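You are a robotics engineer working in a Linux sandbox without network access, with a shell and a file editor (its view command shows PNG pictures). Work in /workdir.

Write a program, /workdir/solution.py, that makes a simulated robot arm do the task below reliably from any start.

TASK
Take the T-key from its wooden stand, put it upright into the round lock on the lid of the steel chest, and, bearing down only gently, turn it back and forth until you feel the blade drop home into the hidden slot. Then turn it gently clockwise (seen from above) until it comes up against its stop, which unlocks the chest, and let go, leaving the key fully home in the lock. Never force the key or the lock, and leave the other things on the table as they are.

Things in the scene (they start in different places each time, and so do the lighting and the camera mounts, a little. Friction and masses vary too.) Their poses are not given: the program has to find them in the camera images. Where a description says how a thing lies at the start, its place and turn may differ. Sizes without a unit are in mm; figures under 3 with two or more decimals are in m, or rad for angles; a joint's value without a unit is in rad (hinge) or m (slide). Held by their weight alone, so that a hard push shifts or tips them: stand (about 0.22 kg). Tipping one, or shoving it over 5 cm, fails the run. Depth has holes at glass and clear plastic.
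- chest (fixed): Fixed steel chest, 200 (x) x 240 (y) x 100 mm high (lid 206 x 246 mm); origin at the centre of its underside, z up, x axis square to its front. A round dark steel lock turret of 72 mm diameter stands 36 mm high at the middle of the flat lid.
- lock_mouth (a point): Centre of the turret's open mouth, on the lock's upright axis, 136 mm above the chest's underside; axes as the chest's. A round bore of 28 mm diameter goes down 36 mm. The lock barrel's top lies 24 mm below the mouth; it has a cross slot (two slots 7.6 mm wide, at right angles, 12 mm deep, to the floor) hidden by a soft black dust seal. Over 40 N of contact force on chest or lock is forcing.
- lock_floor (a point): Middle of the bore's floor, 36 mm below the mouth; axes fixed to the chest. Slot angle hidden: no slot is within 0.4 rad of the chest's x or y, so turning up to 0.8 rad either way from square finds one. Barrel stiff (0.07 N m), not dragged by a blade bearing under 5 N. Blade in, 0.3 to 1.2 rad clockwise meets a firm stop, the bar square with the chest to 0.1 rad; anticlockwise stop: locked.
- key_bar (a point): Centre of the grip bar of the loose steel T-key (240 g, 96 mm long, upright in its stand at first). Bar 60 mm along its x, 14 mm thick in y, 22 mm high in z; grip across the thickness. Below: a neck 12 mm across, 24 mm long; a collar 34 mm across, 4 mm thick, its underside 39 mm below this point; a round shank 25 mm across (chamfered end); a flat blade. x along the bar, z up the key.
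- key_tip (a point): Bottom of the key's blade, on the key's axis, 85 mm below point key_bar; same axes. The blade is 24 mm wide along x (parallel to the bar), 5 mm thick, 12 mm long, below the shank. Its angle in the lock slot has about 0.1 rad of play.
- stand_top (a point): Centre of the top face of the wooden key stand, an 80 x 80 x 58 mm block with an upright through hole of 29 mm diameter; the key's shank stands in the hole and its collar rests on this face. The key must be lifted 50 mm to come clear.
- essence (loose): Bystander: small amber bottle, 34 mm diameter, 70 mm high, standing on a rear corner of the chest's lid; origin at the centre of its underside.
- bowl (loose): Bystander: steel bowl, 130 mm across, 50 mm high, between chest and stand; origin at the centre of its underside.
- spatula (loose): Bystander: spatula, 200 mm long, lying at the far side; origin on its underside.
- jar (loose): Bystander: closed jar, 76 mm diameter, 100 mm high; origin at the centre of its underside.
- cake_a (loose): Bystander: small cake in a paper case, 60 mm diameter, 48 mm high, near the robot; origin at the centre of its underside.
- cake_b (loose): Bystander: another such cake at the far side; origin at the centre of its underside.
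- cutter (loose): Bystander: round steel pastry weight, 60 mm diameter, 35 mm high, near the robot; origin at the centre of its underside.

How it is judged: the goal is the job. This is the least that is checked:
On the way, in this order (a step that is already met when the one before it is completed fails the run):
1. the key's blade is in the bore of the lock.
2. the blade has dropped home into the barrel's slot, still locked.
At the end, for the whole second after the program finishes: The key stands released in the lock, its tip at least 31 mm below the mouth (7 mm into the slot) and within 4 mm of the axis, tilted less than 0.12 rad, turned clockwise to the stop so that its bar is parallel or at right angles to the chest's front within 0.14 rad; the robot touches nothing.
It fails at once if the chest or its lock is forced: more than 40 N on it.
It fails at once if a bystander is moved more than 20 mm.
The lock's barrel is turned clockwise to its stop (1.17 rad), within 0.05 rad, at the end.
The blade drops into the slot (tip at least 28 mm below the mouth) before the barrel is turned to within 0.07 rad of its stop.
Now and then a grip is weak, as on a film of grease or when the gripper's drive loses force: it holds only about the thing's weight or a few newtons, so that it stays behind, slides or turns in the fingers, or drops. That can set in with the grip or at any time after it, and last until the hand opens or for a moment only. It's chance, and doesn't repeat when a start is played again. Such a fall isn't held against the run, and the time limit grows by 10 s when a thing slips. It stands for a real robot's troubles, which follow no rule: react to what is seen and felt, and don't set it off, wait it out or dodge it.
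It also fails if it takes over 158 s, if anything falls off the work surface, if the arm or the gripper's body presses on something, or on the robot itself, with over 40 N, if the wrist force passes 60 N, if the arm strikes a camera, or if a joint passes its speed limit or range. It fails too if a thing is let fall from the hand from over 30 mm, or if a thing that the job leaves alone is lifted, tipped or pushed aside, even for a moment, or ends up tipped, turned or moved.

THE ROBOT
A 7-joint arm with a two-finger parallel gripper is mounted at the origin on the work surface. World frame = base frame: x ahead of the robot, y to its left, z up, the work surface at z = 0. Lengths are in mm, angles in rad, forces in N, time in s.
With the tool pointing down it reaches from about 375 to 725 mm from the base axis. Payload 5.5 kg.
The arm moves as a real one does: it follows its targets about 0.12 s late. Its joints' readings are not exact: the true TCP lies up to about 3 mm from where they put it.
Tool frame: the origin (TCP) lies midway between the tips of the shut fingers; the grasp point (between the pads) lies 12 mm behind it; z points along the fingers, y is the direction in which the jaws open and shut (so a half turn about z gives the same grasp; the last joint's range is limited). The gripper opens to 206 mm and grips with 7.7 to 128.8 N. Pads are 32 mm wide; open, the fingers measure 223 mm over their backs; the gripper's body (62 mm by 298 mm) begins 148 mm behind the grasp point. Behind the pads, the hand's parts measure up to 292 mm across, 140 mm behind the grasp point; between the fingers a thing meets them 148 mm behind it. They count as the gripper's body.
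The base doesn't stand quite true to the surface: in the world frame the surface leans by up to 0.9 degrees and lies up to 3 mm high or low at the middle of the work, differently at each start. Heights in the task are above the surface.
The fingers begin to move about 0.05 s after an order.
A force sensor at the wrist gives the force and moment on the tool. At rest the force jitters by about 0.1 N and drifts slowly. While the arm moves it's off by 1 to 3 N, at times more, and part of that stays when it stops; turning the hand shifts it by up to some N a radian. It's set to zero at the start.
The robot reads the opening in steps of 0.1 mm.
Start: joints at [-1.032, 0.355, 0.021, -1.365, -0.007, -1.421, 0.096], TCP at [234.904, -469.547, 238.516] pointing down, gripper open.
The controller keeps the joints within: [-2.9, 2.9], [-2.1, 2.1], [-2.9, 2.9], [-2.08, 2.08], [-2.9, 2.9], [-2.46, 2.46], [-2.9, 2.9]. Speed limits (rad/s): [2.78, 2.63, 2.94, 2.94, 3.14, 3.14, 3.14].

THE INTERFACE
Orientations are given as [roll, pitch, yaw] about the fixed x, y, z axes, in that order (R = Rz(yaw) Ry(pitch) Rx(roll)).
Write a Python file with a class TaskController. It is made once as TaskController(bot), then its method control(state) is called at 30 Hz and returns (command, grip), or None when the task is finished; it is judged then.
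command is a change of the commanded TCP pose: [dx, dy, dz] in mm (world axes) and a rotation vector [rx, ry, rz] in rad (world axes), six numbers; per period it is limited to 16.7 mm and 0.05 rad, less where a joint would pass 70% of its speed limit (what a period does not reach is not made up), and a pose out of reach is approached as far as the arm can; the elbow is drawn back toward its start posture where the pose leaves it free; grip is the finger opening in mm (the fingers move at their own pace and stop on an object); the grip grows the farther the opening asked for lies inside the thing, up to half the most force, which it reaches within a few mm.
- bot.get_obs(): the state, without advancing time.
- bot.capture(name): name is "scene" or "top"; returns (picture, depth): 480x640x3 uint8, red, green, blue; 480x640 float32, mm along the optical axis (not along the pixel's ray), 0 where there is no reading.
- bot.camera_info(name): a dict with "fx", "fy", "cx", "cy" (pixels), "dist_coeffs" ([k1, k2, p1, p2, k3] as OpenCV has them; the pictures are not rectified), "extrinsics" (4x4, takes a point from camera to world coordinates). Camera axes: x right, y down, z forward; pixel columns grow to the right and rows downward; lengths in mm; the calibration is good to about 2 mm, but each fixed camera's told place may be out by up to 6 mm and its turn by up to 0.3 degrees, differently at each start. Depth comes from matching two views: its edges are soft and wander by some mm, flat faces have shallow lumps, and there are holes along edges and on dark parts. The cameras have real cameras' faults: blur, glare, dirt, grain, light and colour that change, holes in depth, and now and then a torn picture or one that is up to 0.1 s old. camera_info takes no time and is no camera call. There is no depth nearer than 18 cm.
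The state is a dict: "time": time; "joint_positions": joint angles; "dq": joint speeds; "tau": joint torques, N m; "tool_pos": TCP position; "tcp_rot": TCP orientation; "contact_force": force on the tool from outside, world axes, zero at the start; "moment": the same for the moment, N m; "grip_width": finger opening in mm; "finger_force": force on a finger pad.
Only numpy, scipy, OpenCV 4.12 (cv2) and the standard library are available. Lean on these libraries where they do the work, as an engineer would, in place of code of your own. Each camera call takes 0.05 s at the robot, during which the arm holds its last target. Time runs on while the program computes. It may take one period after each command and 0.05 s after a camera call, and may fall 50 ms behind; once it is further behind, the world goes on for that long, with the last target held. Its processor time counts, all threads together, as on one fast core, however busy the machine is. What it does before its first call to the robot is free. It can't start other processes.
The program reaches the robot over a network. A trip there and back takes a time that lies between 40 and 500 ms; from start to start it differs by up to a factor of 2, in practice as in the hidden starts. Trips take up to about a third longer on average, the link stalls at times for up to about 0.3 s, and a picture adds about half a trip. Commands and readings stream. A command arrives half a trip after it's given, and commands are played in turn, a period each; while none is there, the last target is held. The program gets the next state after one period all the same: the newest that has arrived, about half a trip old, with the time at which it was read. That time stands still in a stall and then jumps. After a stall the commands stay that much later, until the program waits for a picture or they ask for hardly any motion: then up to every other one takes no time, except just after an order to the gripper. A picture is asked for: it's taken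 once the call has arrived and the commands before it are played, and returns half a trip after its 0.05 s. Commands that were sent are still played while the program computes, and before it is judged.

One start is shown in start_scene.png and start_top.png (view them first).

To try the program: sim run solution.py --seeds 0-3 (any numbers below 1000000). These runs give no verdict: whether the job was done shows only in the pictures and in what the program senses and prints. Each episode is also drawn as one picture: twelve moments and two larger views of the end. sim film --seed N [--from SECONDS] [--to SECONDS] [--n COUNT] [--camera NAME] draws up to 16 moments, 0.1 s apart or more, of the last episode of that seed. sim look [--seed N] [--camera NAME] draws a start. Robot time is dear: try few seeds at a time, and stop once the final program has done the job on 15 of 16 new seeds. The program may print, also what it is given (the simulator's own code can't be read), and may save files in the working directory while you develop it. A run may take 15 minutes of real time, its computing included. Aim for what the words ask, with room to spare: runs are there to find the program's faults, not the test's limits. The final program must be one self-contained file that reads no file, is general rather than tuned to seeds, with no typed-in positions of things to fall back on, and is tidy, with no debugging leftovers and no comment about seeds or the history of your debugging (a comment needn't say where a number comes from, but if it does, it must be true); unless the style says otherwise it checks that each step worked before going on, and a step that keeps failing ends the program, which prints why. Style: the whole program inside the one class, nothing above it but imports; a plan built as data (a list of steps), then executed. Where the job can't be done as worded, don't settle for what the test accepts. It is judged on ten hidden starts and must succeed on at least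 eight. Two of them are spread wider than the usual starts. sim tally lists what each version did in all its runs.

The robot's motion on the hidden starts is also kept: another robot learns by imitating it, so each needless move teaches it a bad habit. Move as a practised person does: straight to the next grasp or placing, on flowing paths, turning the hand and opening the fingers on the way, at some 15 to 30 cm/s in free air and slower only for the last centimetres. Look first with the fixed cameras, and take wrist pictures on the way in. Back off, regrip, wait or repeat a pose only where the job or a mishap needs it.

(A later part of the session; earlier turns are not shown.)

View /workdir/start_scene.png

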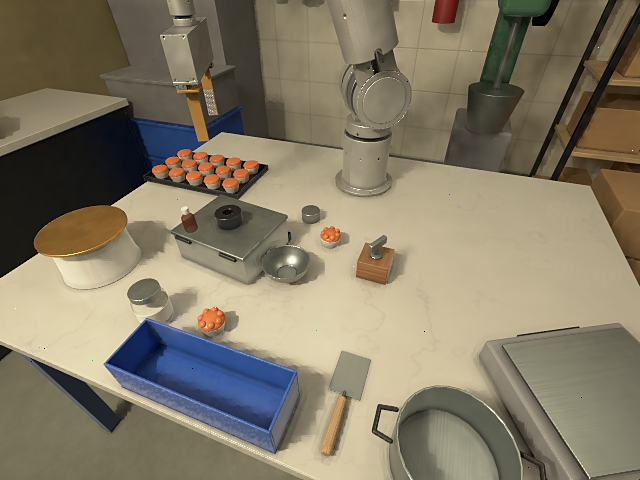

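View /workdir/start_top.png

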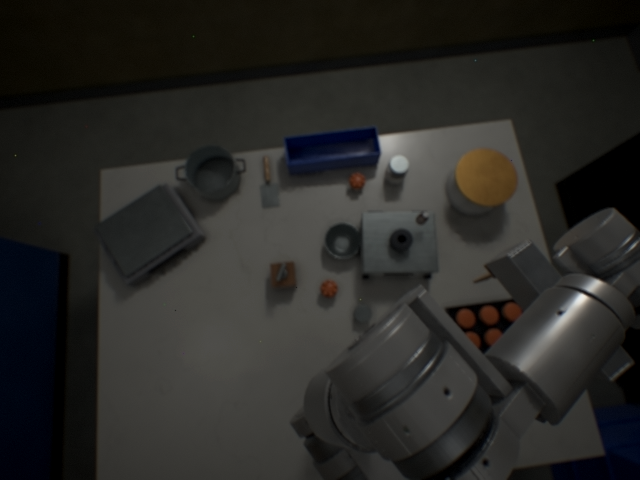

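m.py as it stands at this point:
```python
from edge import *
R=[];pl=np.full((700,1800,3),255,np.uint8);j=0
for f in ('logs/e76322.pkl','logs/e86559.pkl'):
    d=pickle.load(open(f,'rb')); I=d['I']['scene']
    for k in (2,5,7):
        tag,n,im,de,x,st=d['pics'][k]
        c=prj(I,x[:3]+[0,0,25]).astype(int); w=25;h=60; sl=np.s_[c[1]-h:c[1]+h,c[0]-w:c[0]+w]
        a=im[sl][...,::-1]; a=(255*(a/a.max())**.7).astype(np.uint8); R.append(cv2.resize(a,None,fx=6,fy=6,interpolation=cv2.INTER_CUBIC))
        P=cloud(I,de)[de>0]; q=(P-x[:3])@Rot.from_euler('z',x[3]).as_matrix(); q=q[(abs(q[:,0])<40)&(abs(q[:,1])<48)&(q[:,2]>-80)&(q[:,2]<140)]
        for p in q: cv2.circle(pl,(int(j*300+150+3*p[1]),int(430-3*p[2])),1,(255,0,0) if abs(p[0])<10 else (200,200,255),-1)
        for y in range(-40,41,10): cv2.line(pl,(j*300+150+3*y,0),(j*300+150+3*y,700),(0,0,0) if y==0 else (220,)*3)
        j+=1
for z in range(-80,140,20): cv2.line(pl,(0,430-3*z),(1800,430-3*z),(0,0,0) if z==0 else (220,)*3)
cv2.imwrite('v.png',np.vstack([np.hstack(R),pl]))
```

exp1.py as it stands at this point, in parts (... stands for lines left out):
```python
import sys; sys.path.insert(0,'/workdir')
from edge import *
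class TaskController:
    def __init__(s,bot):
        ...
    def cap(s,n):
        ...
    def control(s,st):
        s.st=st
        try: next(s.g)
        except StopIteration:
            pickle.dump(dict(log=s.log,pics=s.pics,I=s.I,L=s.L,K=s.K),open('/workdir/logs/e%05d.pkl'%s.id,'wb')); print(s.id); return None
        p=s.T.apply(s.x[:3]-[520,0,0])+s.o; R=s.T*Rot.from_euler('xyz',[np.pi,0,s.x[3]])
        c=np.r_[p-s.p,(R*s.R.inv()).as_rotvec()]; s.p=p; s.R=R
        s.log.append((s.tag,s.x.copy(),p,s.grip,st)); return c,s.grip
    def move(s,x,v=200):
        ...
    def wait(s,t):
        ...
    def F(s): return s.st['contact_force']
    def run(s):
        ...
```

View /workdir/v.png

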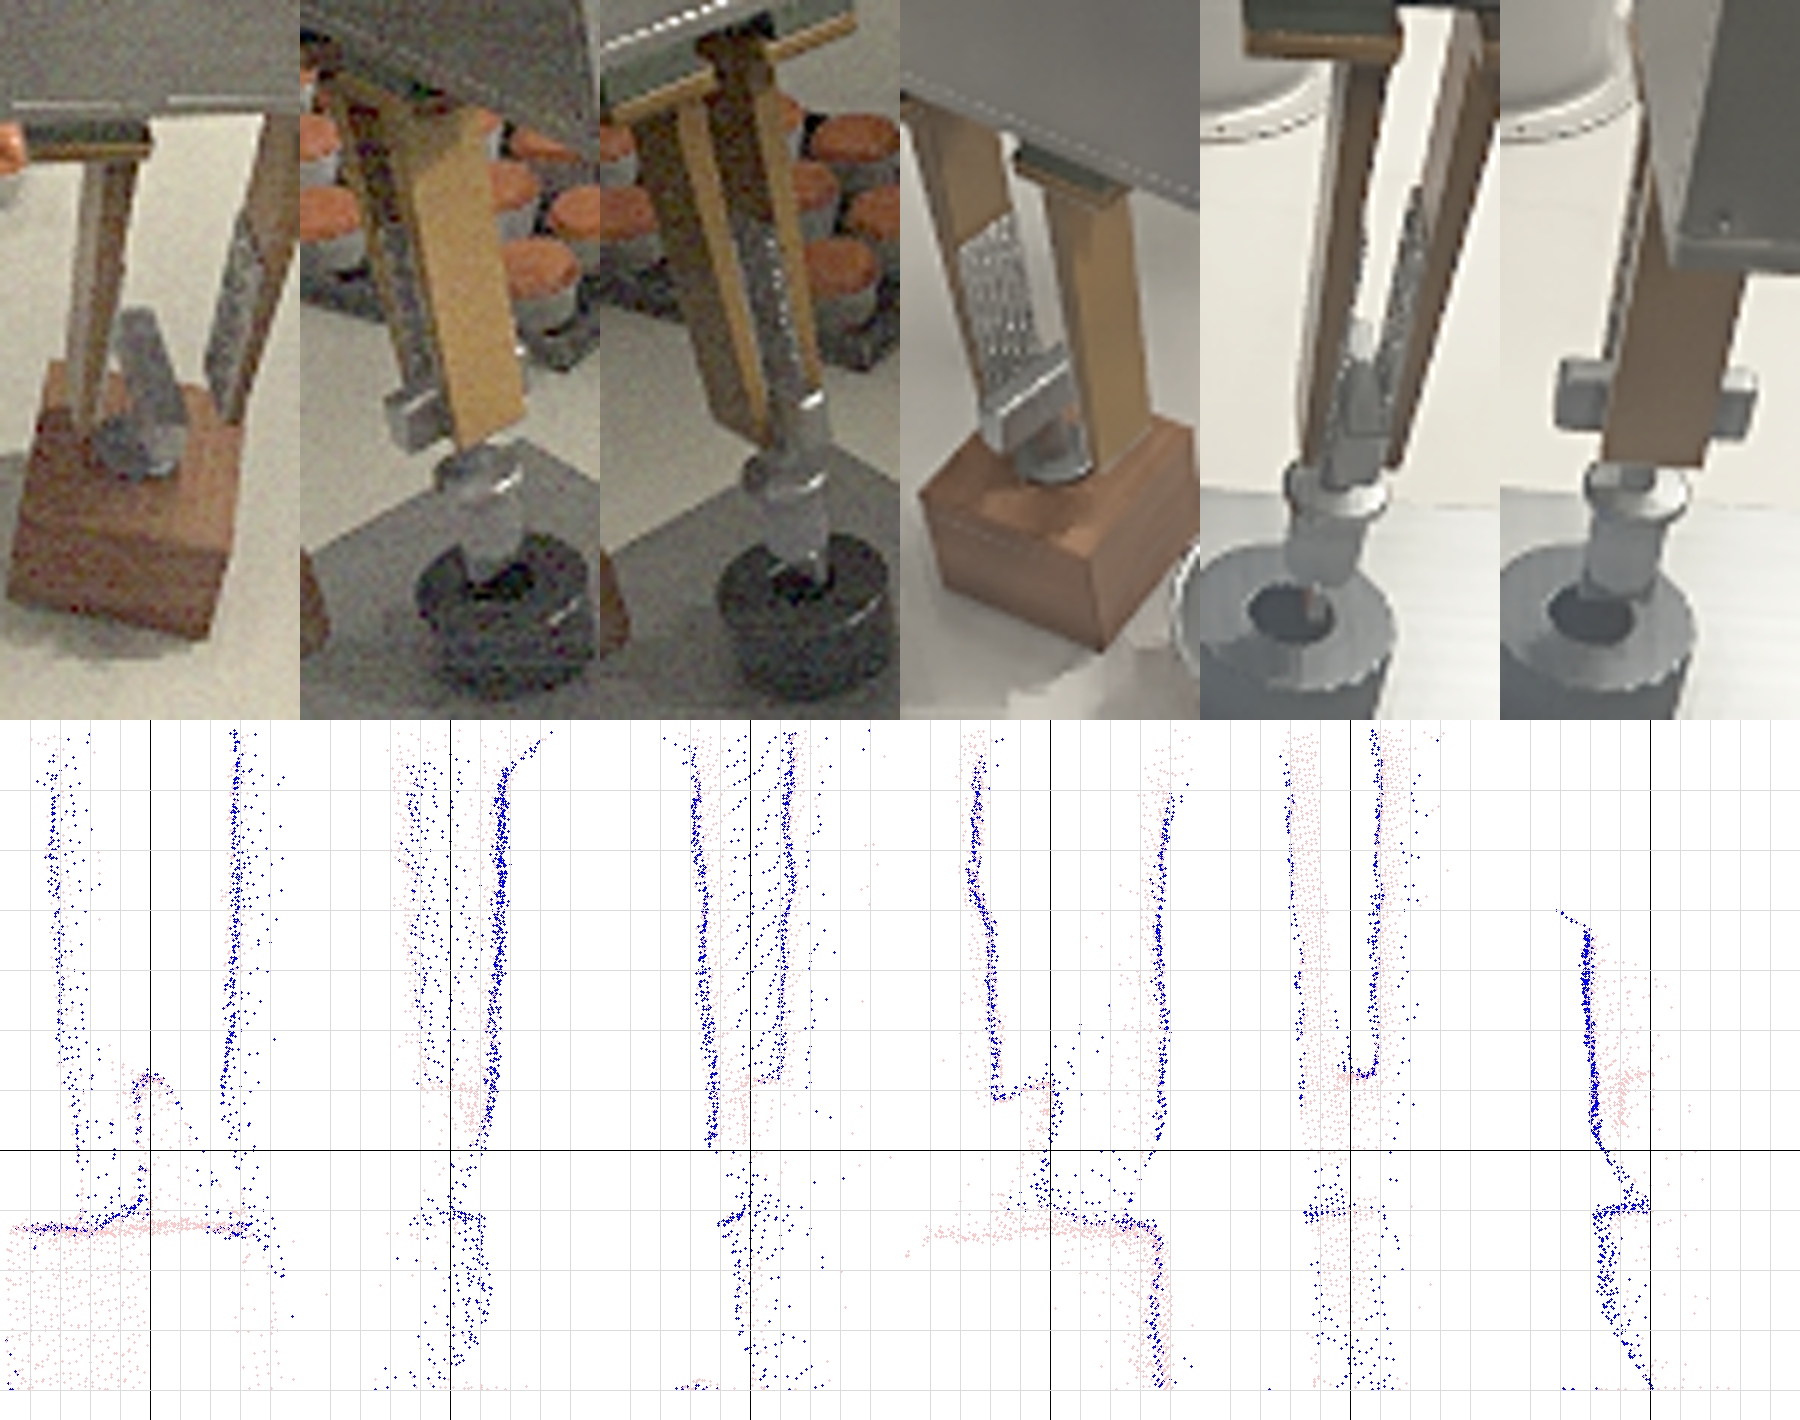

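```bash
cd /workdir; cat > solution.py <<'E'
import cv2
import numpy as np
from scipy import ndimage
from scipy.spatial.transform import Rotation


class TaskController:
    """Takes the T-key from its stand, feels it into the chest's lock and unlocks it.

    Poses are [x, y, z, yaw] of the TCP in the table frame: the world frame levelled
    to the work surface. The hand always points straight down in that frame.
    """

    DT = 1 / 30

    # Heights above the surface and sizes, mm.
    LID, MOUTH, STAND, BAR_IN_STAND, TALLEST = 100.0, 136.0, 58.0, 97.0, 170.0
    BAR_TO_TIP, BAR_THICKNESS, BLADE_LENGTH = 85.0, 14.0, 12.0
    BARREL_DEPTH, FLOOR_DEPTH = 24.0, 36.0
    GRASP_DEPTH = 15.0          # the finger tips reach this far below the bar's centre
    OPEN = 44.0
    SENSOR_TO_SHANK = 0.36      # m

    # The part of the table that is searched, and the cell size of its map.
    MAP_ORIGIN, MAP_SHAPE, CELL = np.array([200.0, -560.0]), (320, 560), 2.0

    def __init__(self, bot):
        self.bot = bot
        self.state = bot.get_obs()
        self.camera = bot.camera_info("scene")
        self.rays = self._pixel_rays()
        self.lean, self.origin = Rotation.identity(), np.zeros(3)
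        self.sent_pos = np.array(self.state["tool_pos"], float)
        self.sent_rot = Rotation.from_euler("xyz", self.state["tcp_rot"])
        self.target = self._pose()
        self.grip = float(self.state["grip_width"])
        self.step = ""
        self.program = self._execute()

    def control(self, state):
        self.state = state
        if next(self.program, "finished") == "finished":
            return None
        pos = self.lean.apply(self.target[:3]) + self.origin
        rot = self.lean * Rotation.from_euler("xyz", [np.pi, 0.0, self.target[3]])
        command = np.r_[pos - self.sent_pos, (rot * self.sent_rot.inv()).as_rotvec()]
        self.sent_pos, self.sent_rot = pos, rot
        return command, self.grip

    #STEPS

    # ------------------------------------------------------------------ motion and touch

    def _pose(self):
        """The measured TCP pose."""
        pos = self.lean.inv().apply(self.state["tool_pos"] - self.origin)
        axis = (self.lean.inv() * Rotation.from_euler("xyz", self.state["tcp_rot"])).apply([1, 0, 0])
        yaw = np.arctan2(axis[1], axis[0])
        near = self.target[3] if hasattr(self, "target") else 0.0
        return np.r_[pos, near + self._wrap(yaw - near, 2 * np.pi)]

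    @staticmethod
    def _wrap(angle, period):
        return (angle + period / 2) % period - period / 2

    @staticmethod
    def _turned(vectors, yaw):
        return Rotation.from_euler("z", yaw).apply(vectors)

    def _wait(self, seconds):
        for _ in range(round(seconds / self.DT)):
            yield

    def _glide(self, legs, blend=0.6):
        """Follows (pose, speed) legs as one smooth path, rounding the corners."""
        poses, times = [self.target.copy()], [0.0]
        for pose, speed in legs:
            change = np.asarray(pose, float) - poses[-1]
            poses.append(poses[-1] + change)
            times.append(times[-1] + max(np.linalg.norm(change[:3]) / speed, abs(change[3]) / 1.1, self.DT))
        window = np.hanning(round(blend / self.DT) + 2)
        clock = np.arange(-len(window), times[-1] / self.DT + len(window)) * self.DT
        path = [np.convolve(np.interp(clock, times, axis), window / window.sum(), "valid")
                for axis in np.transpose(poses)]
        for pose in np.transpose(path)[2:]:
            self.target = pose.copy()
            yield

    # ------------------------------------------------------------------ camera geometry

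    def _pixel_rays(self):
        c = self.camera
        matrix = np.array([[c["fx"], 0, c["cx"]], [0, c["fy"], c["cy"]], [0, 0, 1]])
        pixels = np.stack(np.meshgrid(np.arange(640.0), np.arange(480.0)), -1)
        flat = cv2.undistortPoints(pixels.reshape(-1, 1, 2), matrix, np.asarray(c["dist_coeffs"], float))
        return np.dstack([flat.reshape(480, 640, 2), np.ones((480, 640))])

    def _cloud(self, depth):
        return (self.rays[depth > 0] * depth[depth > 0, None]) @ self.view.T + self.eye

    def _project(self, points):
        c = self.camera
        local = (np.asarray(points) - self.eye) @ self.view
        flat = local[..., :2] / local[..., 2:]
        r2 = (flat ** 2).sum(-1, keepdims=True)
        k = c["dist_coeffs"]
        return flat * (1 + r2 * (k[0] + r2 * (k[1] + r2 * k[4]))) * [c["fx"], c["fy"]] + [c["cx"], c["cy"]]

    def _shifted(self, point, shift, normal=(0, 0, 1)):
        """Moves a point within the plane with that normal, so that its image moves by shift."""
        jacobian = (self._project(point + np.eye(3)) - self._project(point)).T
        return point + np.linalg.solve(np.vstack([jacobian, normal]), np.r_[shift, 0.0])

    def _level(self, depth):
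        """Fits the work surface and makes it the plane z = 0 of the table frame."""
        extrinsics = np.asarray(self.camera["extrinsics"])
        self.view, self.eye = extrinsics[:3, :3], extrinsics[:3, 3]
        points = self._cloud(depth)[::3]
        points = points[(abs(points - [515, 0, 0]) < [265, 420, 35]).all(1)]
        terms = np.c_[points[:, :2], np.ones(len(points))]
        plane = np.array([0, 0, np.median(points[:, 2])])
        for tolerance in (15, 8, 5, 4, 4):
            near = abs(terms @ plane - points[:, 2]) < tolerance
            plane = np.linalg.lstsq(terms[near], points[near, 2], rcond=None)[0]
        self.lean = Rotation.from_rotvec([plane[1], -plane[0], 0])
        self.origin = np.array([0, 0, plane[2]])
        self.view = self.lean.inv().as_matrix() @ self.view
        self.eye = self.lean.inv().apply(self.eye - self.origin)

    # ------------------------------------------------------------------ finding things in depth

    def _map(self, points, height, tolerance):
        """A top view of where there is surface at that height."""
        cells = np.round((points[abs(points[:, 2] - height) < tolerance, :2] - self.MAP_ORIGIN) / self.CELL)
        cells = cells[((cells >= 0) & (cells < self.MAP_SHAPE)).all(1)].astype(int)
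        grid = np.zeros(self.MAP_SHAPE, np.float32)
        grid[cells[:, 0], cells[:, 1]] = 1
        return cv2.morphologyEx(grid, cv2.MORPH_CLOSE, np.ones((3, 3)))

    def _ring(self, grid, inner, outer):
        """How much of a ring around each cell is filled."""
        n = int(outer / self.CELL)
        radius = np.hypot(*np.mgrid[-n:n + 1, -n:n + 1]) * self.CELL
        kernel = ((radius >= inner) & (radius <= outer)).astype(np.float32)
        return cv2.filter2D(grid, -1, kernel / kernel.sum(), borderType=cv2.BORDER_CONSTANT).clip(0, 1)

    def _peak(self, score):
        cell = np.unravel_index(score.argmax(), score.shape)
        return self.MAP_ORIGIN + np.array(cell) * self.CELL, score.max()

    # ------------------------------------------------------------------ fitting outlines in the picture

    @staticmethod
    def _box(x, y, low, high):
        return np.array([[i * x, j * y, z] for i in (-1, 1) for j in (-1, 1) for z in (low, high)], float)

    @staticmethod
    def _cylinder(radius, low, high):
        angles = np.linspace(0, 2 * np.pi, 32, endpoint=False)
        return np.array([[radius * np.cos(a), radius * np.sin(a), z] for a in angles for z in (low, high)])

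    def _key_solids(self, bar, yaw, tilt=0.0):
        """Bar, neck, collar, shank and blade."""
        parts = [self._box(29.3, 6.4, -10.4, 10.4), self._cylinder(6, -35, -11), self._cylinder(16.7, -39, -35),
                 self._cylinder(12.5, -71, -39), self._box(12, 2.5, -85, -73)]
        rotation = Rotation.from_euler("yz", [tilt, yaw])
        return [rotation.apply(part) + bar for part in parts]

    def _finger_solids(self, tcp, yaw, opening):
        """The lower ends of the tapered fingers, the one nearer to the camera first."""
        finger = np.array([[x, opening / 2 + back * (5 + 0.05 * z), z]
                           for x in (-16, 16) for back in (0, 1) for z in (0, 70)])
        pair = [self._turned(finger * [1, side, 1], yaw) + tcp for side in (-1, 1)]
        return sorted(pair, key=lambda solid: np.linalg.norm(solid.mean(0) - self.eye))

    def _outlines(self, solids):
        """Image points and normals on the visible outline of each convex solid, given front to back."""
        outlines, in_front = [], []
        for solid in solids:
            hull = cv2.convexHull(self._project(solid).astype(np.float32))
            corners = np.vstack([hull[:, 0], hull[:1, 0]])
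            along = np.r_[0, np.cumsum(np.linalg.norm(np.diff(corners, axis=0), axis=1))]
            marks = np.arange(0, along[-1], 0.8)
            points = np.stack([np.interp(marks, along, axis) for axis in corners.T], 1)
            tangents = np.roll(points, -1, 0) - np.roll(points, 1, 0)
            normals = tangents[:, ::-1] * [1, -1] / np.linalg.norm(tangents, axis=1, keepdims=True)
            seen = [all(cv2.pointPolygonTest(other, tuple(point), True) < -0.7 for other in in_front)
                    for point in points]
            outlines.append(np.c_[points, normals][seen])
            in_front.append(hull)
        return outlines

    @staticmethod
    def _gradients(picture):
        smooth = cv2.GaussianBlur(np.sqrt(picture.astype(np.float32) + 8), (0, 0), 0.7)
        return cv2.Sobel(smooth, -1, 1, 0, ksize=1), cv2.Sobel(smooth, -1, 0, 1, ksize=1)

    @staticmethod
    def _match(gradients, outlines, reach):
        """The image shift that lays the outlines on the strongest edges, and their strength there."""
        outline, best = np.vstack(outlines).astype(np.float32), np.zeros(2)
        for span, pitch in ((reach, 0.6), (0.5, 0.1)):
            steps = np.arange(-round(span / pitch), round(span / pitch) + 1) * pitch
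            shifts = best + np.stack(np.meshgrid(steps, steps), -1).reshape(-1, 2)
            at = (outline[None, :, :2] + shifts[:, None]).astype(np.float32)
            across = sum(cv2.remap(gradient, at, None, cv2.INTER_CUBIC) * outline[:, 2 + axis, None]
                         for axis, gradient in enumerate(gradients))
            strength = np.sqrt(np.linalg.norm(cv2.blur(across, (5, 1)), axis=2) + 0.3).mean(1)
            best = shifts[strength.argmax()]
        return best, strength.max()

    # ------------------------------------------------------------------ what the camera is asked

    def _find_chest(self, points, gradients):
        """The lock's mouth and the chest's yaw, or None."""
        lid = self._map(points, self.LID, 7)
        spot, score = self._peak(self._ring(self._map(points, self.MOUTH, 9), 12, 36) * self._ring(lid, 45, 95))
        if score < 0.08:
            return None
        mouth = np.r_[spot, self.MOUTH]
        for reach in (6, 1.2):
            solids = [self._cylinder(14, 0, 0) + mouth, self._cylinder(35.7, self.LID - self.MOUTH, 0) + mouth]
            mouth = self._shifted(mouth, self._match(gradients, self._outlines(solids), reach)[0])
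        top = points[(abs(points[:, 2] - self.LID) < 6) & (np.linalg.norm(points - mouth, axis=1) < 175)] - mouth
        yaws = np.arange(-np.pi / 2, np.pi / 2, 0.02)
        inside = [(abs(self._turned(top, -yaw)[:, :2]) < [103, 123]).all(1).sum() for yaw in yaws]
        rough = yaws[ndimage.gaussian_filter1d(np.array(inside, float), 2, mode="wrap").argmax()]
        yaws = rough + np.arange(-0.06, 0.061, 0.01)
        lid_top = self._box(102.5, 122.5, self.LID - self.MOUTH, self.LID - self.MOUTH)
        strengths = [self._match(gradients, self._outlines([self._turned(lid_top, yaw) + mouth]), 0)[1]
                     for yaw in yaws]
        return mouth, yaws[np.argmax(strengths)]

    def _find_stand(self, points):
        """Roughly where a stand with a key in it is, or None."""
        bar = self._map(points, self.BAR_IN_STAND + 8, 9)
        score = self._ring(self._map(points, self.STAND, 7), 15, 42) * np.sqrt(self._ring(bar, 0, 28).clip(0, 0.3))
        score *= (1 - self._ring(self._map(points, 120, 80), 60, 75)) * (1 - self._ring(bar, 36, 50))
        spot, score = self._peak(score)
        return spot if score > 0.15 else None

    def _find_standing_key(self, points, gradients, spot, height):
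        """The centre and yaw of the bar of an upright key near that spot and height, or None."""
        near = np.linalg.norm(points[:, :2] - spot, axis=1) < 45
        top = points[near & (abs(points[:, 2] - height - 7) < 9), :2]
        if len(top) < 15:
            return None
        length = np.linalg.eigh(np.cov(top.T))[1][:, 1]
        bar, fits = np.r_[(top.mean(0) + spot) / 2, height], []
        for yaw in np.arctan2(length[1], length[0]) + np.arange(-0.24, 0.25, 0.04):
            shift, strength = self._match(gradients, self._outlines(self._key_solids(bar, yaw)[:3]), 3)
            fits.append((strength, yaw, shift))
        _, yaw, shift = max(fits, key=lambda fit: fit[0])
        return self._shifted(bar, shift), yaw
E
cat > off.py <<'E'
import numpy as np, cv2, pickle, glob, time
from solution import TaskController as TC
from scipy.spatial.transform import Rotation
np.set_printoptions(precision=2,suppress=True,linewidth=200)
class Bot:
    def __init__(s,st,info): s.st=st; s.info=info
    def get_obs(s): return s.st
    def camera_info(s,n): return s.info
if not hasattr(TC,'_execute'): TC._execute=lambda s:None
def draw(im,outs,w=36,S=360):
    o=np.vstack(outs)[:,:2]; m=((o.max(0)+o.min(0))/2).astype(int); a=cv2.getRectSubPix(im,(2*w+1,2*w+1),(float(m[0]),float(m[1])))[...,::-1]; k=S/(2*w+1)
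    a=cv2.resize((255*(a/a.max())**.7).astype(np.uint8),(S,S),interpolation=cv2.INTER_CUBIC)
    for p in ((o-m+w+.5)*k)[::2]: cv2.circle(a,tuple(p.astype(int)),1,(0,255,0),-1)
    return a
def sheet(A,n=5,f='v.png'):
    A=list(A)+[A[0]*0]*(-len(A)%n); cv2.imwrite(f,np.vstack([np.hstack(A[i:i+n]) for i in range(0,len(A),n)]))
if __name__=='__main__':
  A=[];B=[]
  for f in sorted(glob.glob('data/d*.pkl')):
    d=pickle.load(open(f,'rb')); c=TC(Bot(d['st'],d['scene_info']))
    for i,(im,de) in enumerate(d['scene'][:2]):
        t=time.process_time(); c._level(de); P=c._cloud(de); g=c._gradients(im); m,y=c._find_chest(P,g); s=c._find_stand(P); k,ky=c._find_standing_key(P,g,s,97)
        print(f,m,'%.3f'%y,s,k,'%.2f'%c._wrap(ky,np.pi),'%.2f'%(time.process_time()-t))
        if i==0: A.append(draw(im,c._outlines(c._key_solids(k,ky)[:3]),25)); B.append(draw(im,c._outlines([c._turned(c._box(102.5,122.5,-36,-36),y)+m]),80))
  sheet(A+B)
E
OMP_NUM_THREADS=1 python3 off.py
```

View /workdir/v.png

```text
data/d00.pkl [593.88 186.63 136.  ] 0.279 [ 616. -130.] [ 614.92 -129.61   97.  ] -0.21 0.27
data/d00.pkl [594.   186.79 136.  ] 0.279 [ 616. -130.] [ 615.05 -129.49   97.  ] -0.21 0.27
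data/d01.pkl [ 575.22 -194.86  136.  ] -0.291 [556. 188.] [553.76 186.99  97.  ] 0.51 0.25
data/d01.pkl [ 574.85 -194.91  136.  ] -0.291 [554. 188.] [553.46 187.15  97.  ] 0.52 0.26
data/d12652.pkl [ 581.34 -324.86  136.  ] 0.129 [486. 252.] [481.47 253.04  97.  ] -0.08 0.21
data/d12652.pkl [ 581.22 -324.9   136.  ] 0.129 [486. 254.] [481.33 253.08  97.  ] -0.06 0.22
data/d66019.pkl [432.24 321.39 136.  ] -0.171 [ 554. -168.] [ 551.49 -168.21   97.  ] 0.08 0.23
data/d66019.pkl [432.37 321.34 136.  ] -0.171 [ 554. -166.] [ 551.46 -168.15   97.  ] 0.07 0.24
data/d82654.pkl [405.12 133.73 136.  ] -0.031 [ 528. -218.] [ 527.17 -220.14   97.  ] -0.52 0.23
data/d82654.pkl [405.25 134.05 136.  ] -0.031 [ 530. -216.] [ 527.05 -220.24   97.  ] -0.51 0.22
data/d84735.pkl [ 431.26 -262.11  136.  ] -0.061 [660. 278.] [663.99 279.83  97.  ] -0.44 0.22
data/d84735.pkl [ 431.01 -262.3   136.  ] -0.061 [660. 278.] [664.01 280.02  97.  ] -0.41 0.22
data/d85053.pkl [ 453.49 -252.6   136.  ] 0.089 [520. 208.] [515.7  207.14  97.  ] 0.06 0.21
data/d85053.pkl [ 453.24 -252.81  136.  ] 0.089 [520. 208.] [515.5  207.25  97.  ] 0.07 0.21
data/d89984.pkl [546.25 242.88 136.  ] 0.179 [ 622. -184.] [ 620.7  -186.72   97.  ] -0.06 0.23
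data/d89984.pkl [546.43 243.02 136.  ] 0.179 [ 620. -186.] [ 620.58 -186.85   97.  ] -0.06 0.23
data/d93752.pkl [ 435.65 -295.47  136.  ] -0.241 [580. 174.] [579.72 172.32  97.  ] -0.56 0.21
data/d93752.pkl [ 435.94 -295.31  136.  ] -0.241 [580. 172.] [579.6  172.37  97.  ] -0.59 0.21
data/d97908.pkl [ 494.98 -121.24  136.  ] -0.251 [438. 218.] [434.39 219.3   97.  ] -0.31 0.21
data/d97908.pkl [ 495.12 -121.37  136.  ] -0.241 [440. 220.] [434.15 219.65  97.  ] -0.28 0.21
```

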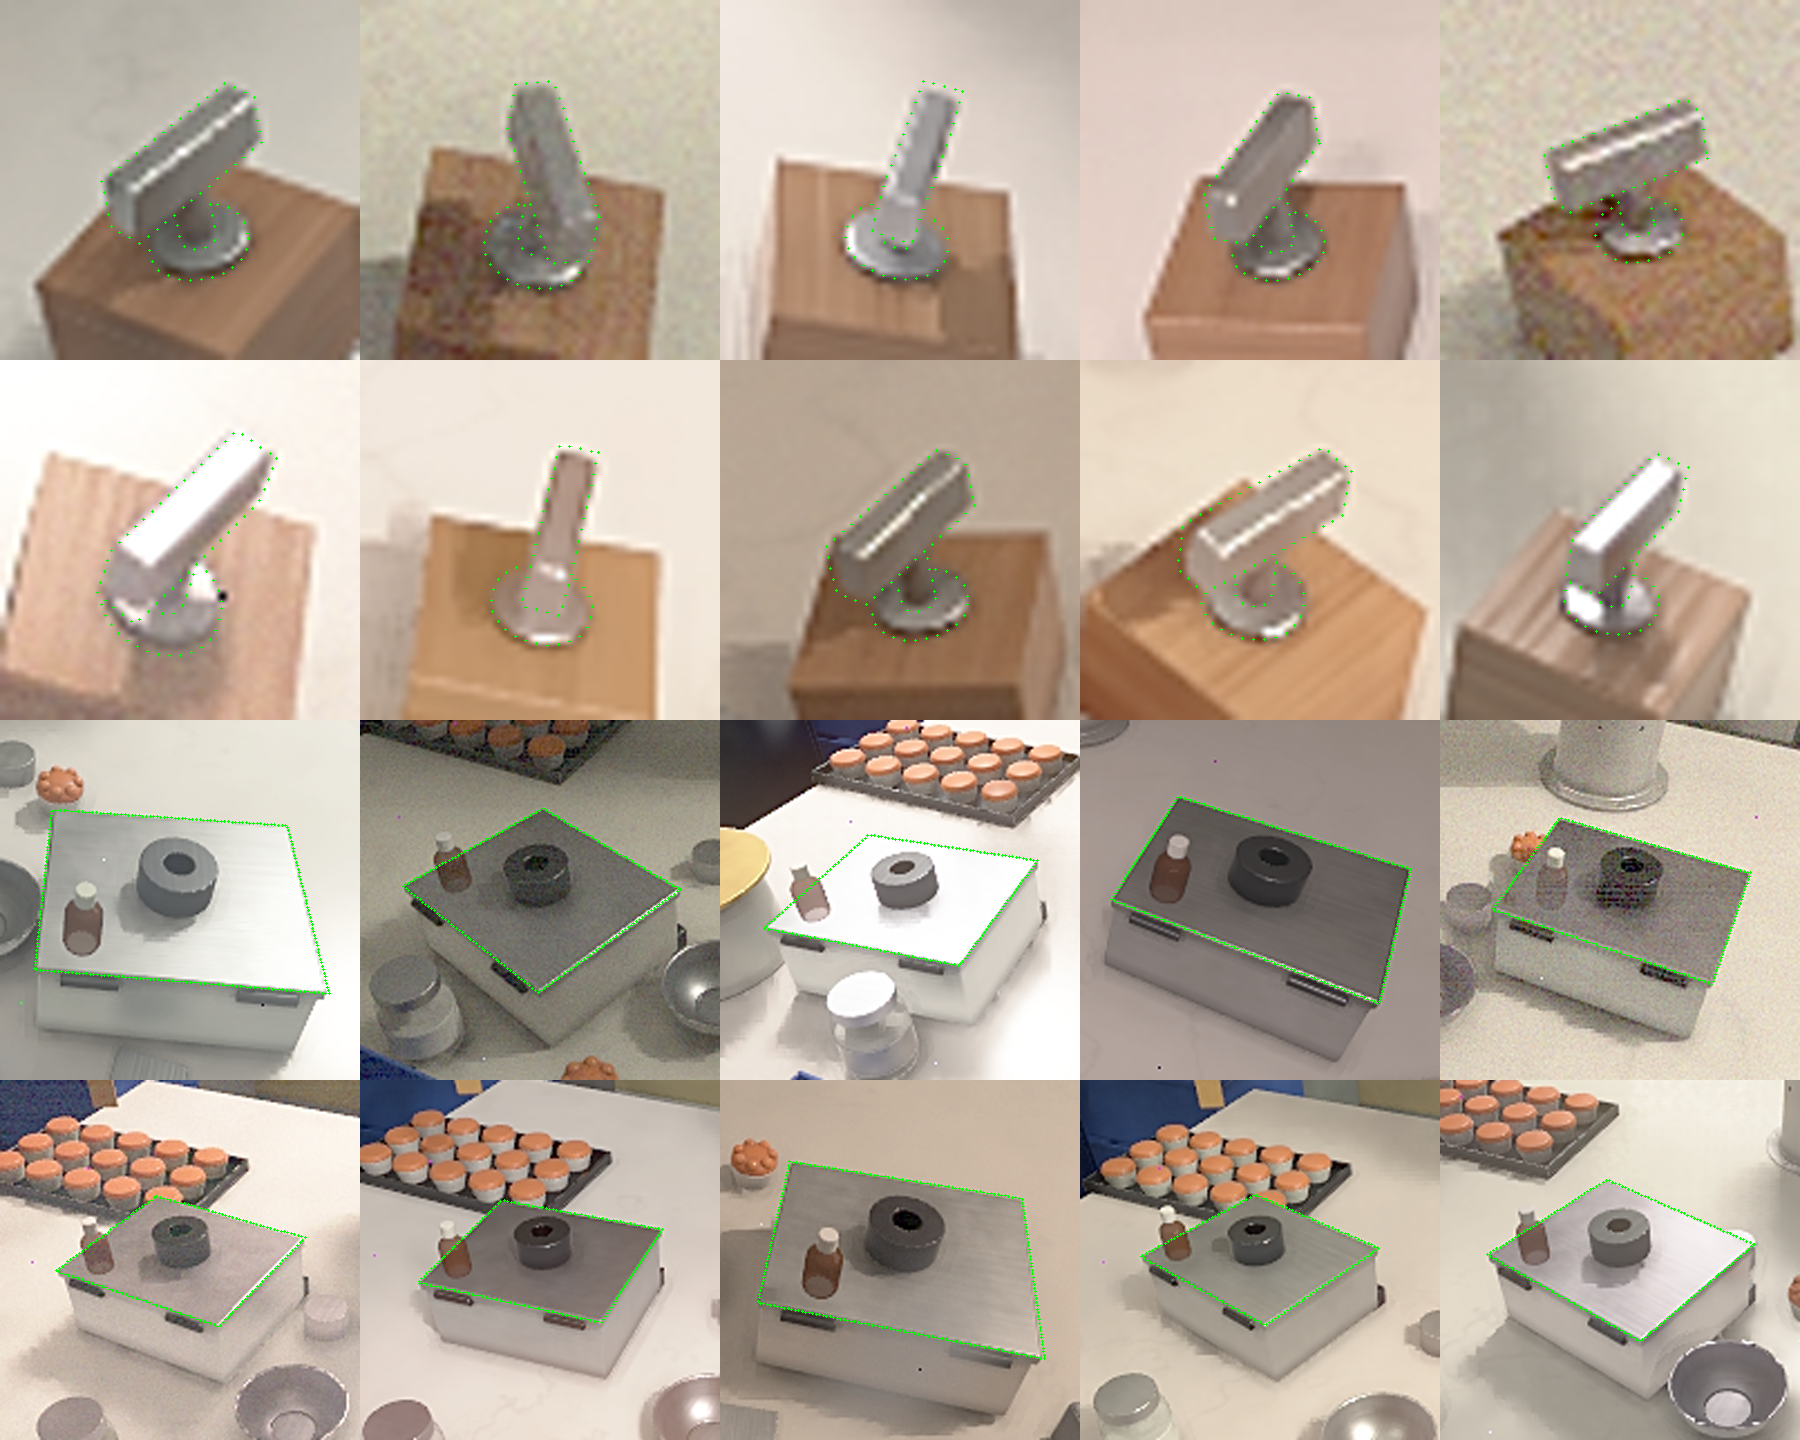

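```bash
cd /workdir; cat >> solution.py <<'E'

    def _range_error(self, solids, depth):
        """How much farther away the solids are seen than they are drawn, and from how many pixels."""
        corners = self._project(np.vstack(solids))
        low, high = corners.min(0).astype(int).clip(0), corners.max(0).astype(int).clip(1) + 2
        window = np.s_[low[1]:high[1], low[0]:high[0]]
        rays = self.rays[window] @ self.view.T
        drawn = np.full(rays.shape[:2], 1e4, np.float32)
        for solid in solids:
            faces = ConvexHull(solid).equations
            facing = rays @ faces[:, :3].T
            reach = -(faces[:, :3] @ self.eye + faces[:, 3]) / facing
            enter = np.where(facing < 0, reach, 0).max(2)
            hit = enter < np.where(facing > 0, reach, np.inf).min(2)
            drawn[hit] = np.minimum(drawn, enter)[hit]
        flat = cv2.morphologyEx(drawn, cv2.MORPH_GRADIENT, np.ones((3, 3))) < 12
        errors = (depth[window] - drawn)[flat & (depth[window] > 0) & (drawn < 1e4)]
        errors = errors[abs(errors) < 20]
        return (np.median(errors) if len(errors) else 0.0), len(errors)

    def _hand_outlines(self, tcp, yaw, opening, key=()):
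        """The outlines of the fingers' ends, and those of the key's solids between them."""
        hand = [self._turned(box, yaw) + tcp for box in (self._box(31, 149, 160, 260), self._box(18, 40, 68, 160))]
        near, far = self._finger_solids(tcp, yaw, opening)
        outlines = self._outlines([*hand, near, *key[:1], far, *key[1:]])[2:]
        fingers = [outlines.pop(0), outlines.pop(min(len(key), 1))]
        return fingers, outlines
E
sed -i 's/^from scipy.spatial.transform/from scipy.spatial import ConvexHull\n&/' solution.py
cat > m.py <<'E'
from off import *
A=[]
for f in ('logs/e76322.pkl','logs/e86559.pkl'):
    d=pickle.load(open(f,'rb')); I=d['I']['scene']; c=TC(Bot(d['pics'][0][5],I)); c.view=I['extrinsics'][:3,:3]; c.eye=I['extrinsics'][:3,3]; print(d['K'],d['L'])
    for k in (2,4,5,7,8):
        tag,n,im,de,x,st=d['pics'][k]; g=c._gradients(im); w=st['grip_width']; tcp=x[:3].copy(); t=time.process_time()
        key=lambda p,tilt=0:c._key_solids(p,x[3],tilt)
        ray=(tcp-c.eye)/np.linalg.norm(tcp-c.eye)
        for reach in (5,1.2):
            fo,ko=c._hand_outlines(tcp,x[3],w,key(tcp+[0,0,13] if k>2 else d['K']+[0,0,97])); sh,s=c._match(g,fo+(ko if k>2 and reach>2 else []),reach); tcp=c._shifted(tcp,sh,ray)
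        e,n=c._range_error(c._finger_solids(tcp,x[3],w),de); tcp=tcp+e*ray/(ray@c.view[:,2])
        out=''
        if k>2:
            fits=[]
            for tilt in np.arange(-.09,.1,.03):
                fo,ko=c._hand_outlines(tcp,x[3],w,key(tcp+[0,0,13],tilt)); sh,sk=c._match(g,ko,2.4); fits.append((sk,tilt,sh))
            sk,tilt,sh=max(fits,key=lambda f:f[0]); bar=c._shifted(tcp+[0,0,13],fits[3][2],ray); e2=c._range_error(key(bar)[2:4],de)
            barz=c._shifted(np.r_[bar[:2],x[2]+13],c._project(bar)-c._project(np.r_[bar[:2],x[2]+13]))
            out=('key %.2f tilt %.2f'%(sk,tilt),c._turned(bar-tcp,-x[3]),e2,bar-x[:3],barz-x[:3])
            fo,ko=c._hand_outlines(tcp,x[3],w,key(bar))
        else: fo,ko=c._hand_outlines(tcp,x[3],w,key(d['K']+[0,0,97]))
        print(tag,'%.2f'%s,tcp-x[:3],'%.1f'%e,n,*out,'%.2f'%(time.process_time()-t)); A.append(draw(im,fo+ko))
sheet(A)
E
OMP_NUM_THREADS=1 python3 m.py
```

View /workdir/v.png

```text
[553.31 186.56   0.  ] [ 574.62 -194.79    0.  ]
go 1.87 [-7.38  2.21  1.27] 3.7 90 0.02
close 1.75 [-5.96  3.7   8.3 ] -2.4 99 key 1.31 tilt 0.09 [-4.29  3.39 17.75] (np.float32(-15.516113), 45) [-11.33   4.74  26.05] [-23.83   3.38  13.  ] 0.07
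hover 1.50 [-2.73  0.99 -1.98] 2.1 374 key 1.72 tilt 0.00 [ 1.35 -1.63 14.05] (np.float32(0.7697754), 131) [-1.9  -0.97 12.07] [-0.81  0.01 13.  ] 0.08
hover 1.70 [-2.03 -2.52 -1.15] 3.2 273 key 1.48 tilt 0.00 [ 2.5   2.31 11.58] (np.float32(-0.9743042), 126) [-3.52  0.54 10.43] [-0.49  3.22 13.  ] 0.07
hold 1.75 [-2.67 -3.19  0.47] 3.0 246 key 1.52 tilt 0.00 [ 2.56  2.99 12.06] (np.float32(-3.328247), 126) [-4.79  0.13 12.54] [-4.26  0.6  13.  ] 0.07
[ 615.36 -129.07    0.  ] [593.93 186.68   0.  ]
go 1.49 [ 0.05  4.17 15.13] -11.8 385 0.02
close 1.54 [ 5.78  3.94 -5.23] -1.6 319 key 1.36 tilt 0.06 [-3.41 -2.84 17.8 ] (np.float32(-4.490967), 85) [ 1.87  1.85 12.58] [ 2.25  2.13 13.  ] 0.06
hover 2.15 [ 0.58  2.95 -4.78] 2.3 195 key 1.71 tilt -0.03 [-2.1  -1.13 15.26] (np.float32(-4.399658), 194) [-1.15  1.31 10.49] [ 2.02  1.54 13.  ] 0.08
hover 2.11 [ 5.38  2.3  -0.43] -3.9 498 key 2.01 tilt 0.00 [-0.02  1.65 14.98] (np.float32(0.059417725), 210) [ 3.8   1.85 14.56] [ 1.85  1.71 13.  ] 0.08
hold 2.13 [ 4.77  1.62 -0.38] -3.4 424 key 1.93 tilt -0.03 [ 0.35  1.68 15.04] (np.float32(1.5187988), 207) [ 3.05  1.51 14.66] [ 1.04  1.37 13.  ] 0.08
```

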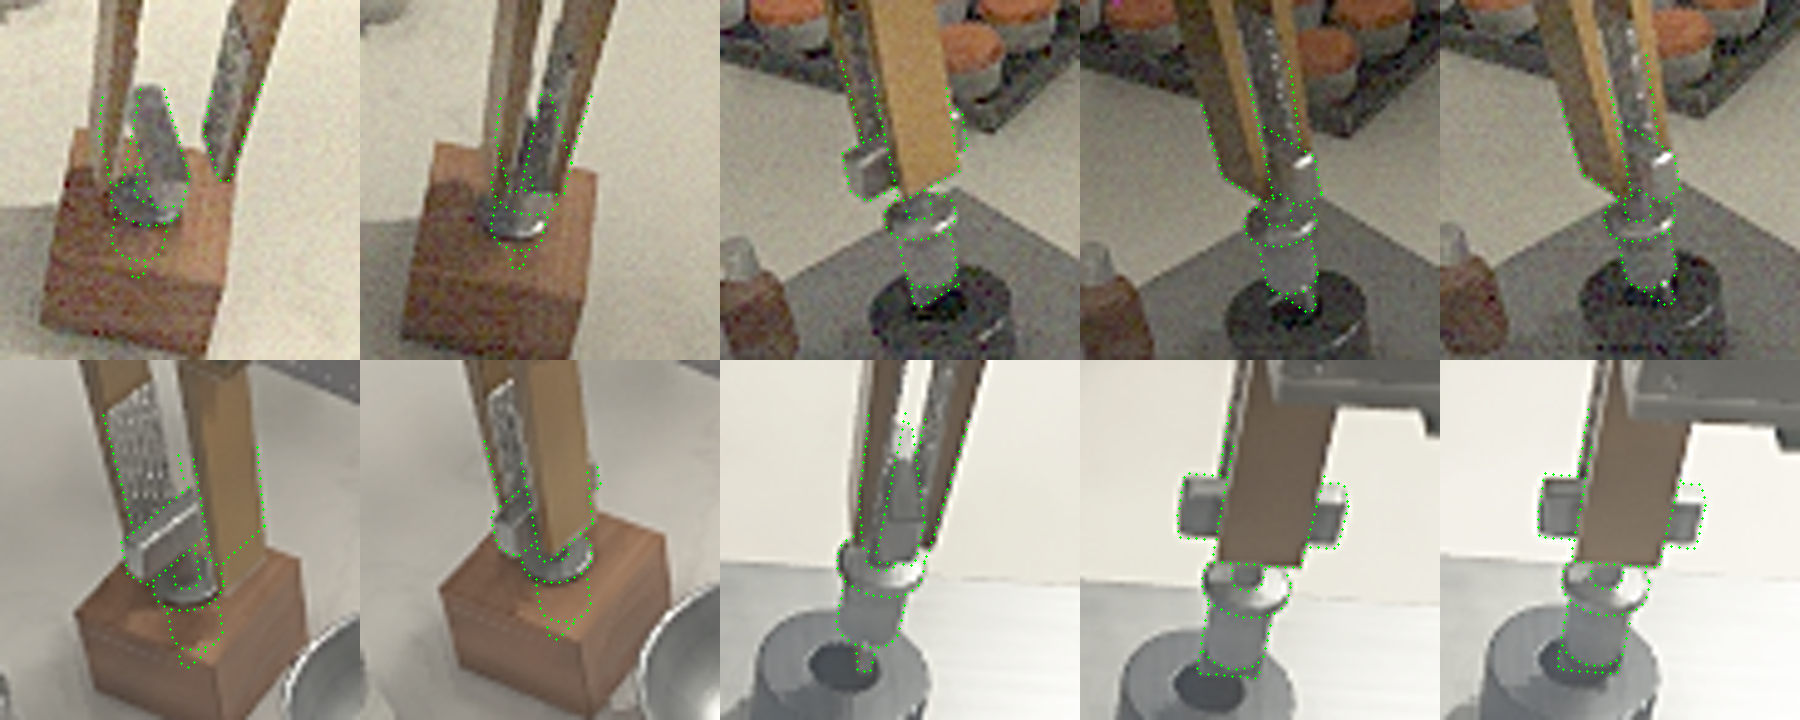

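```bash
cd /workdir; cat >> solution.py <<'E'

    def _find_hand(self, gradients, depth, tcp, yaw, opening, key=lambda tcp: ()):
        """Where the TCP is seen, starting from a guess; key gives the solids of what the hand holds."""
        ray = (tcp - self.eye) / np.linalg.norm(tcp - self.eye)
        millimetre = self.camera["fx"] / np.linalg.norm(tcp - self.eye)
        fingers, held = self._hand_outlines(tcp, yaw, opening, key(tcp))
        tcp = self._shifted(tcp, self._match(gradients, fingers + held, 11 * millimetre)[0], ray)
        shift, strength = self._match(gradients, self._hand_outlines(tcp, yaw, opening, key(tcp))[0], 3 * millimetre)
        tcp = self._shifted(tcp, shift, ray)
        error, pixels = self._range_error(self._finger_solids(tcp, yaw, opening), depth)
        return tcp + ray * error / (ray @ self.view[:, 2]) * pixels / (pixels + 30), strength
E
sed -i 's/self._box(18, 40, 68, 160)/self._box(18, 40, 60, 160)/' solution.py
cat > devlog.py <<'E'
import numpy as np, pickle
np.set_printoptions(precision=2,suppress=True,linewidth=200)
class Spy:
    def __init__(s,bot): s.bot=bot; s.pics=[]; s.c=None
    def get_obs(s): return s.bot.get_obs()
    def camera_info(s,n): return s.bot.camera_info(n)
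    def capture(s,n):
        im,de=s.bot.capture(n); s.pics.append((s.c.step,n,im,de,s.c.target.copy(),s.bot.get_obs())); return im,de
def logged(Base):
    class T(Base):
        def __init__(s,bot):
            s.spy=Spy(bot); s.spy.c=s; s.log=[]; Base.__init__(s,s.spy)
        def dump(s):
            i=int(abs(s.camera['extrinsics'][0,3])*1000)%100000
            v={k:x for k,x in s.__dict__.items() if isinstance(x,(float,int,np.ndarray,np.floating)) and k!='rays'}
            pickle.dump(dict(log=s.log,pics=s.spy.pics,info=s.camera,v=v,lean=s.lean),open('/workdir/logs/e%05d.pkl'%i,'wb')); print('log',i)
        def control(s,st):
            try: r=Base.control(s,st)
            except Exception: s.dump(); raise
            if r is None: s.dump()
            else: s.log.append((s.step,s.target.copy(),s.sent_pos,s.grip,st,s._pose(),getattr(s,'felt',np.zeros(4)).copy()))
            return r
    return T
E
cat > exp2.py <<'E'
import sys; sys.path.insert(0,'/workdir')
import numpy as np, solution, devlog
class X(solution.TaskController):
    def feel(s):
        w=np.r_[s.state['contact_force'],s.state['moment']]-s.zero
        s.felt=np.array([-w[4]/.36,w[3]/.36,w[2],w[5]]); return s.felt
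    def tare(s):
        a=[]
        for _ in range(6): a.append(np.r_[s.state['contact_force'],s.state['moment']]); yield
        s.zero=np.mean(a,0)
    def comply(s,g=.25):
        f=s.feel()[:2]; n=np.linalg.norm(f)
        if n>.4: s.target[:2]+=f/n*min((n-.4)*g,1.)*s.DT
    def _execute(s):
        im,de=s.bot.capture('scene'); s._level(de); P=s._cloud(de); g=s._gradients(im); s.target=s._pose()
        s.mouth,cy=s._find_chest(P,g); K,ky=s._find_standing_key(P,g,s._find_stand(P),97); ky=s._wrap(ky,np.pi); s.K=K; s.cy=cy
        s.step='reach'; s.grip=44.
        yield from s._glide([([*K[:2],215,ky],280),([*K[:2],148,ky],200)]); yield from s._wait(.3)
        im,de=s.bot.capture('scene'); h,q=s._find_hand(s._gradients(im),de,s.target[:3],ky,44); b=h-s.target[:3]; print('bias',b,q)
        G=K-b-[0,0,15]
        yield from s._glide([([*G[:2],G[2]+35,ky],120),([*G,ky],120)],.4)
        s.step='close'
        for w in np.arange(30,14,-.6): s.grip=w; yield
        for w in (13.9,13.7,13.5,13.2,12.8,12.,10):
            s.grip=w; yield from s._wait(.5)
        s.step='carry'; az=np.arctan2(*(s.eye-s.mouth)[1::-1]); br=az+np.pi/2; br=br-np.pi*round((br-np.arctan2(s.mouth[1],s.mouth[0])+.5)/np.pi)
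        phi=s._wrap(br-cy,np.pi/2); sq=br-phi; yaw=sq+np.clip(phi,-.22,.22); L=s.mouth-b; z0=G[2]-12
        u=L[:2]-G[:2]; n=np.linalg.norm(u)
        yield from s._glide([([*G[:2],z0+125,ky],200),([*(G[:2]+.35*u),z0+200,ky+.35*(yaw-ky)],280),([*(L[:2]-u/n*20),z0+200,yaw],280),([*L[:2],z0+146,yaw],120)]); yield from s._wait(.4)
        im,de=s.bot.capture('scene'); g=s._gradients(im); key=lambda t:s._key_solids(t+[0,0,15],yaw)
        h,q=s._find_hand(g,de,s.target[:3]+b,yaw,14,key); ray=h-s.eye
        sh,qk=s._match(g,s._hand_outlines(h,yaw,14,key(h))[1],2.4); bar=s._shifted(h+[0,0,15],sh,s._turned([0,1,0],yaw)); e=s._turned(bar-h,-yaw)
        barz=bar+(bar-s.eye)*(146+85-bar[2])/(bar-s.eye)[2]; print('hand',h-s.target[:3],'e',e,'bar',bar-s.mouth,'barz',barz-s.mouth,'off broadside',yaw-br,q,qk)
        bar=(bar+barz)/2; s.step='enter'; yield from s.tare(); s.grip=13.2; dz=(s._pose()-s.target)[2]
        zm=s.target[2]-(bar[2]-85-136); axis=s.target[:2]+(s.mouth-bar)[:2]
        yield from s._glide([([*axis,zm+4,yaw],20)],.5)
        print('aim',axis)
        while s.feel()[2]<4 and s.target[2]>zm-40:
            s.comply(); s.target[2]=max(s.target[2]-4*s.DT,s._pose()[2]-dz-2.5); yield
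        zc=s._pose()[2]-dz; print('contact depth',zm-zc,s.target[:2]-axis); s.target[2]=zc; s.step='settle'
        for _ in range(45): s.comply(); yield
        if zm-zc<19: 
            s.bot.capture('scene'); return
        s.step='search'; ex=s._turned([e[0],0,0],yaw)[:2]
        def turn(d):
            a=s._turned([e[0],0,0],s.target[3])-s._turned([e[0],0,0],s.target[3]+d); s.target[:2]+=a[:2]; s.target[3]+=d
        while s.target[3]<sq+1.2 and s._pose()[2]-dz>zc-2:
            s.comply(); f=s.felt[2]
            s.target[2]+=np.clip((f-3)*.06,-1,1)*s.DT-(1.*s.DT if f<1 else 0)
            if f>1: turn(.2*s.DT)
            yield
        print('phi',s.target[3]-sq); s.step='seat'
        while s.feel()[2]<4 and s.target[2]>zm-42:
            s.comply(); s.target[2]=max(s.target[2]-4*s.DT,s._pose()[2]-dz-2.5); yield
        zf=s._pose()[2]-dz; print('floor',zc-zf); s.target[2]=zf+1.5
        for _ in range(30): s.comply(); yield
        if zc-zf<9: return
        s.step='turn'
        while s.target[3]>sq-.25 and s.feel()[3]<.25:
            s.comply(); turn(-(.3 if s.target[3]>sq+.1 else .05)*s.DT); yield
        print('stop',s._pose()[3]-sq,s.target[3]-sq); s.step='hold'
        for _ in range(30): s.comply(); yield
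        s.grip=44.; yield from s._wait(.8); yield from s._glide([(s.target+[0,0,60,0],100)]); s.bot.capture('scene')
TaskController=devlog.logged(X)
E
python3 - <<'E'
s=open('/workdir/plot.py').read()
s=s[:s.index("if __name__")]+'''if __name__=='__main__':
    d,a=load(sys.argv[1]); a['m']=np.array([l[5] for l in d['log']]); a['f']=np.array([l[6] for l in d['log']]); t0,t1=(float(sys.argv[2]),float(sys.argv[3])) if len(sys.argv)>2 else (0,999)
    k=np.where((a['t']>=t0)&(a['t']<=t1))[0]; a={n:np.array(v)[k] for n,v in a.items()}; t=a['t']; P=lambda y,s:panel(t,y,s,a['tag'],H=210); x=a['x'];m=a['m']
    cv2.imwrite(sys.argv[4] if len(sys.argv)>4 else 'v.png',np.vstack([P(a['f'][:,2],'Fz'),P(a['f'][:,:2],'Fxy from M'),P(a['f'][:,3],'Mz'),P(np.c_[x[:,2],m[:,2]].clip(0,x[:,2].min()+60),'z cmd, meas'),P((np.c_[x[:,:2],m[:,:2]]-np.tile(x[-1,:2],2)).clip(-8,8),'xy cmd (r,g), meas (b,k)'),P(np.c_[x[:,3],m[:,3]],'yaw'),P(np.c_[a['g'],a['w']].clip(10,18),'grip cmd, w'),P(a['ff'],'pad force')]))
'''
open('/workdir/plot.py','w').write(s)
E
mkdir -p old; mv logs/* old; sim run exp2.py --seeds 1-3
```

```text
seed 1: ran (37.81 s, 0.36 s of it while the program computed)
  peaks (forces smoothed over 0.04 s; joint_speed as a share of its limit): {'wrist_N': 41.29, 'joint_speed': 0.47}
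  printed:
    bias [ 3.66  3.31 -4.27] 1.8775423
    hand [ 4.14  2.99 -5.22] e [-2.06 -0.   15.98] bar [ 0.31  1.73 95.02] barz [ 0.28  1.73 95.  ] off broadside 0.0 1.9564054 1.9678776
    aim [589.93 181.6 ]
    contact depth 24.717483027591413 [0. 0.]
    phi 1.2054446557052987
    floor 0.40077606302742197
    log 86559
seed 2: ran (27.47 s, 0.28 s of it while the program computed)
  peaks (forces smoothed over 0.04 s; joint_speed as a share of its limit): {'wrist_N': 6.75, 'joint_speed': 0.2}
  printed:
    bias [ 0.43  5.24 -0.59] 2.0433815
    hand [-0.17  7.82 -8.26] e [ 2.5   0.   17.95] bar [ 1.64  1.47 90.28] barz [ 9.09  7.71 95.  ] off broadside 0.4130129356641645 1.7743857 1.7410784
    aim [ 430.36 -305.08]
    contact depth 11.874336363873624 [ 0.82 -0.18]
    log 93752
seed 3: ran (46.96 s, 0.19 s of it while the program computed)
  peaks (forces smoothed over 0.04 s; joint_speed as a share of its limit): {'wrist_N': 34.17, 'joint_speed': 0.19}
  printed:
    bias [0.89 0.05 0.76] 1.8324311
    hand [ 6.67  4.14 -2.52] e [ 0.    0.   18.45] bar [ 5.78  4.09 95.17] barz [ 5.51  3.89 95.  ] off broadside -0.3422970783613144 1.6830286 1.8800061
    aim [ 446.96 -256.64]
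    contact depth 24.72970617128655 [0. 0.]
    phi 0.5533333333333309
    floor 11.96584124988874
    stop -0.04318648428625216 -0.07833333333334003
    log 85053
seed 1 drawn, picture: /workdir/pics/film_15_1.png
seed 2 drawn, picture: /workdir/pics/film_15_2.png
seed 3 drawn, picture: /workdir/pics/film_15_3.png
3 run
```

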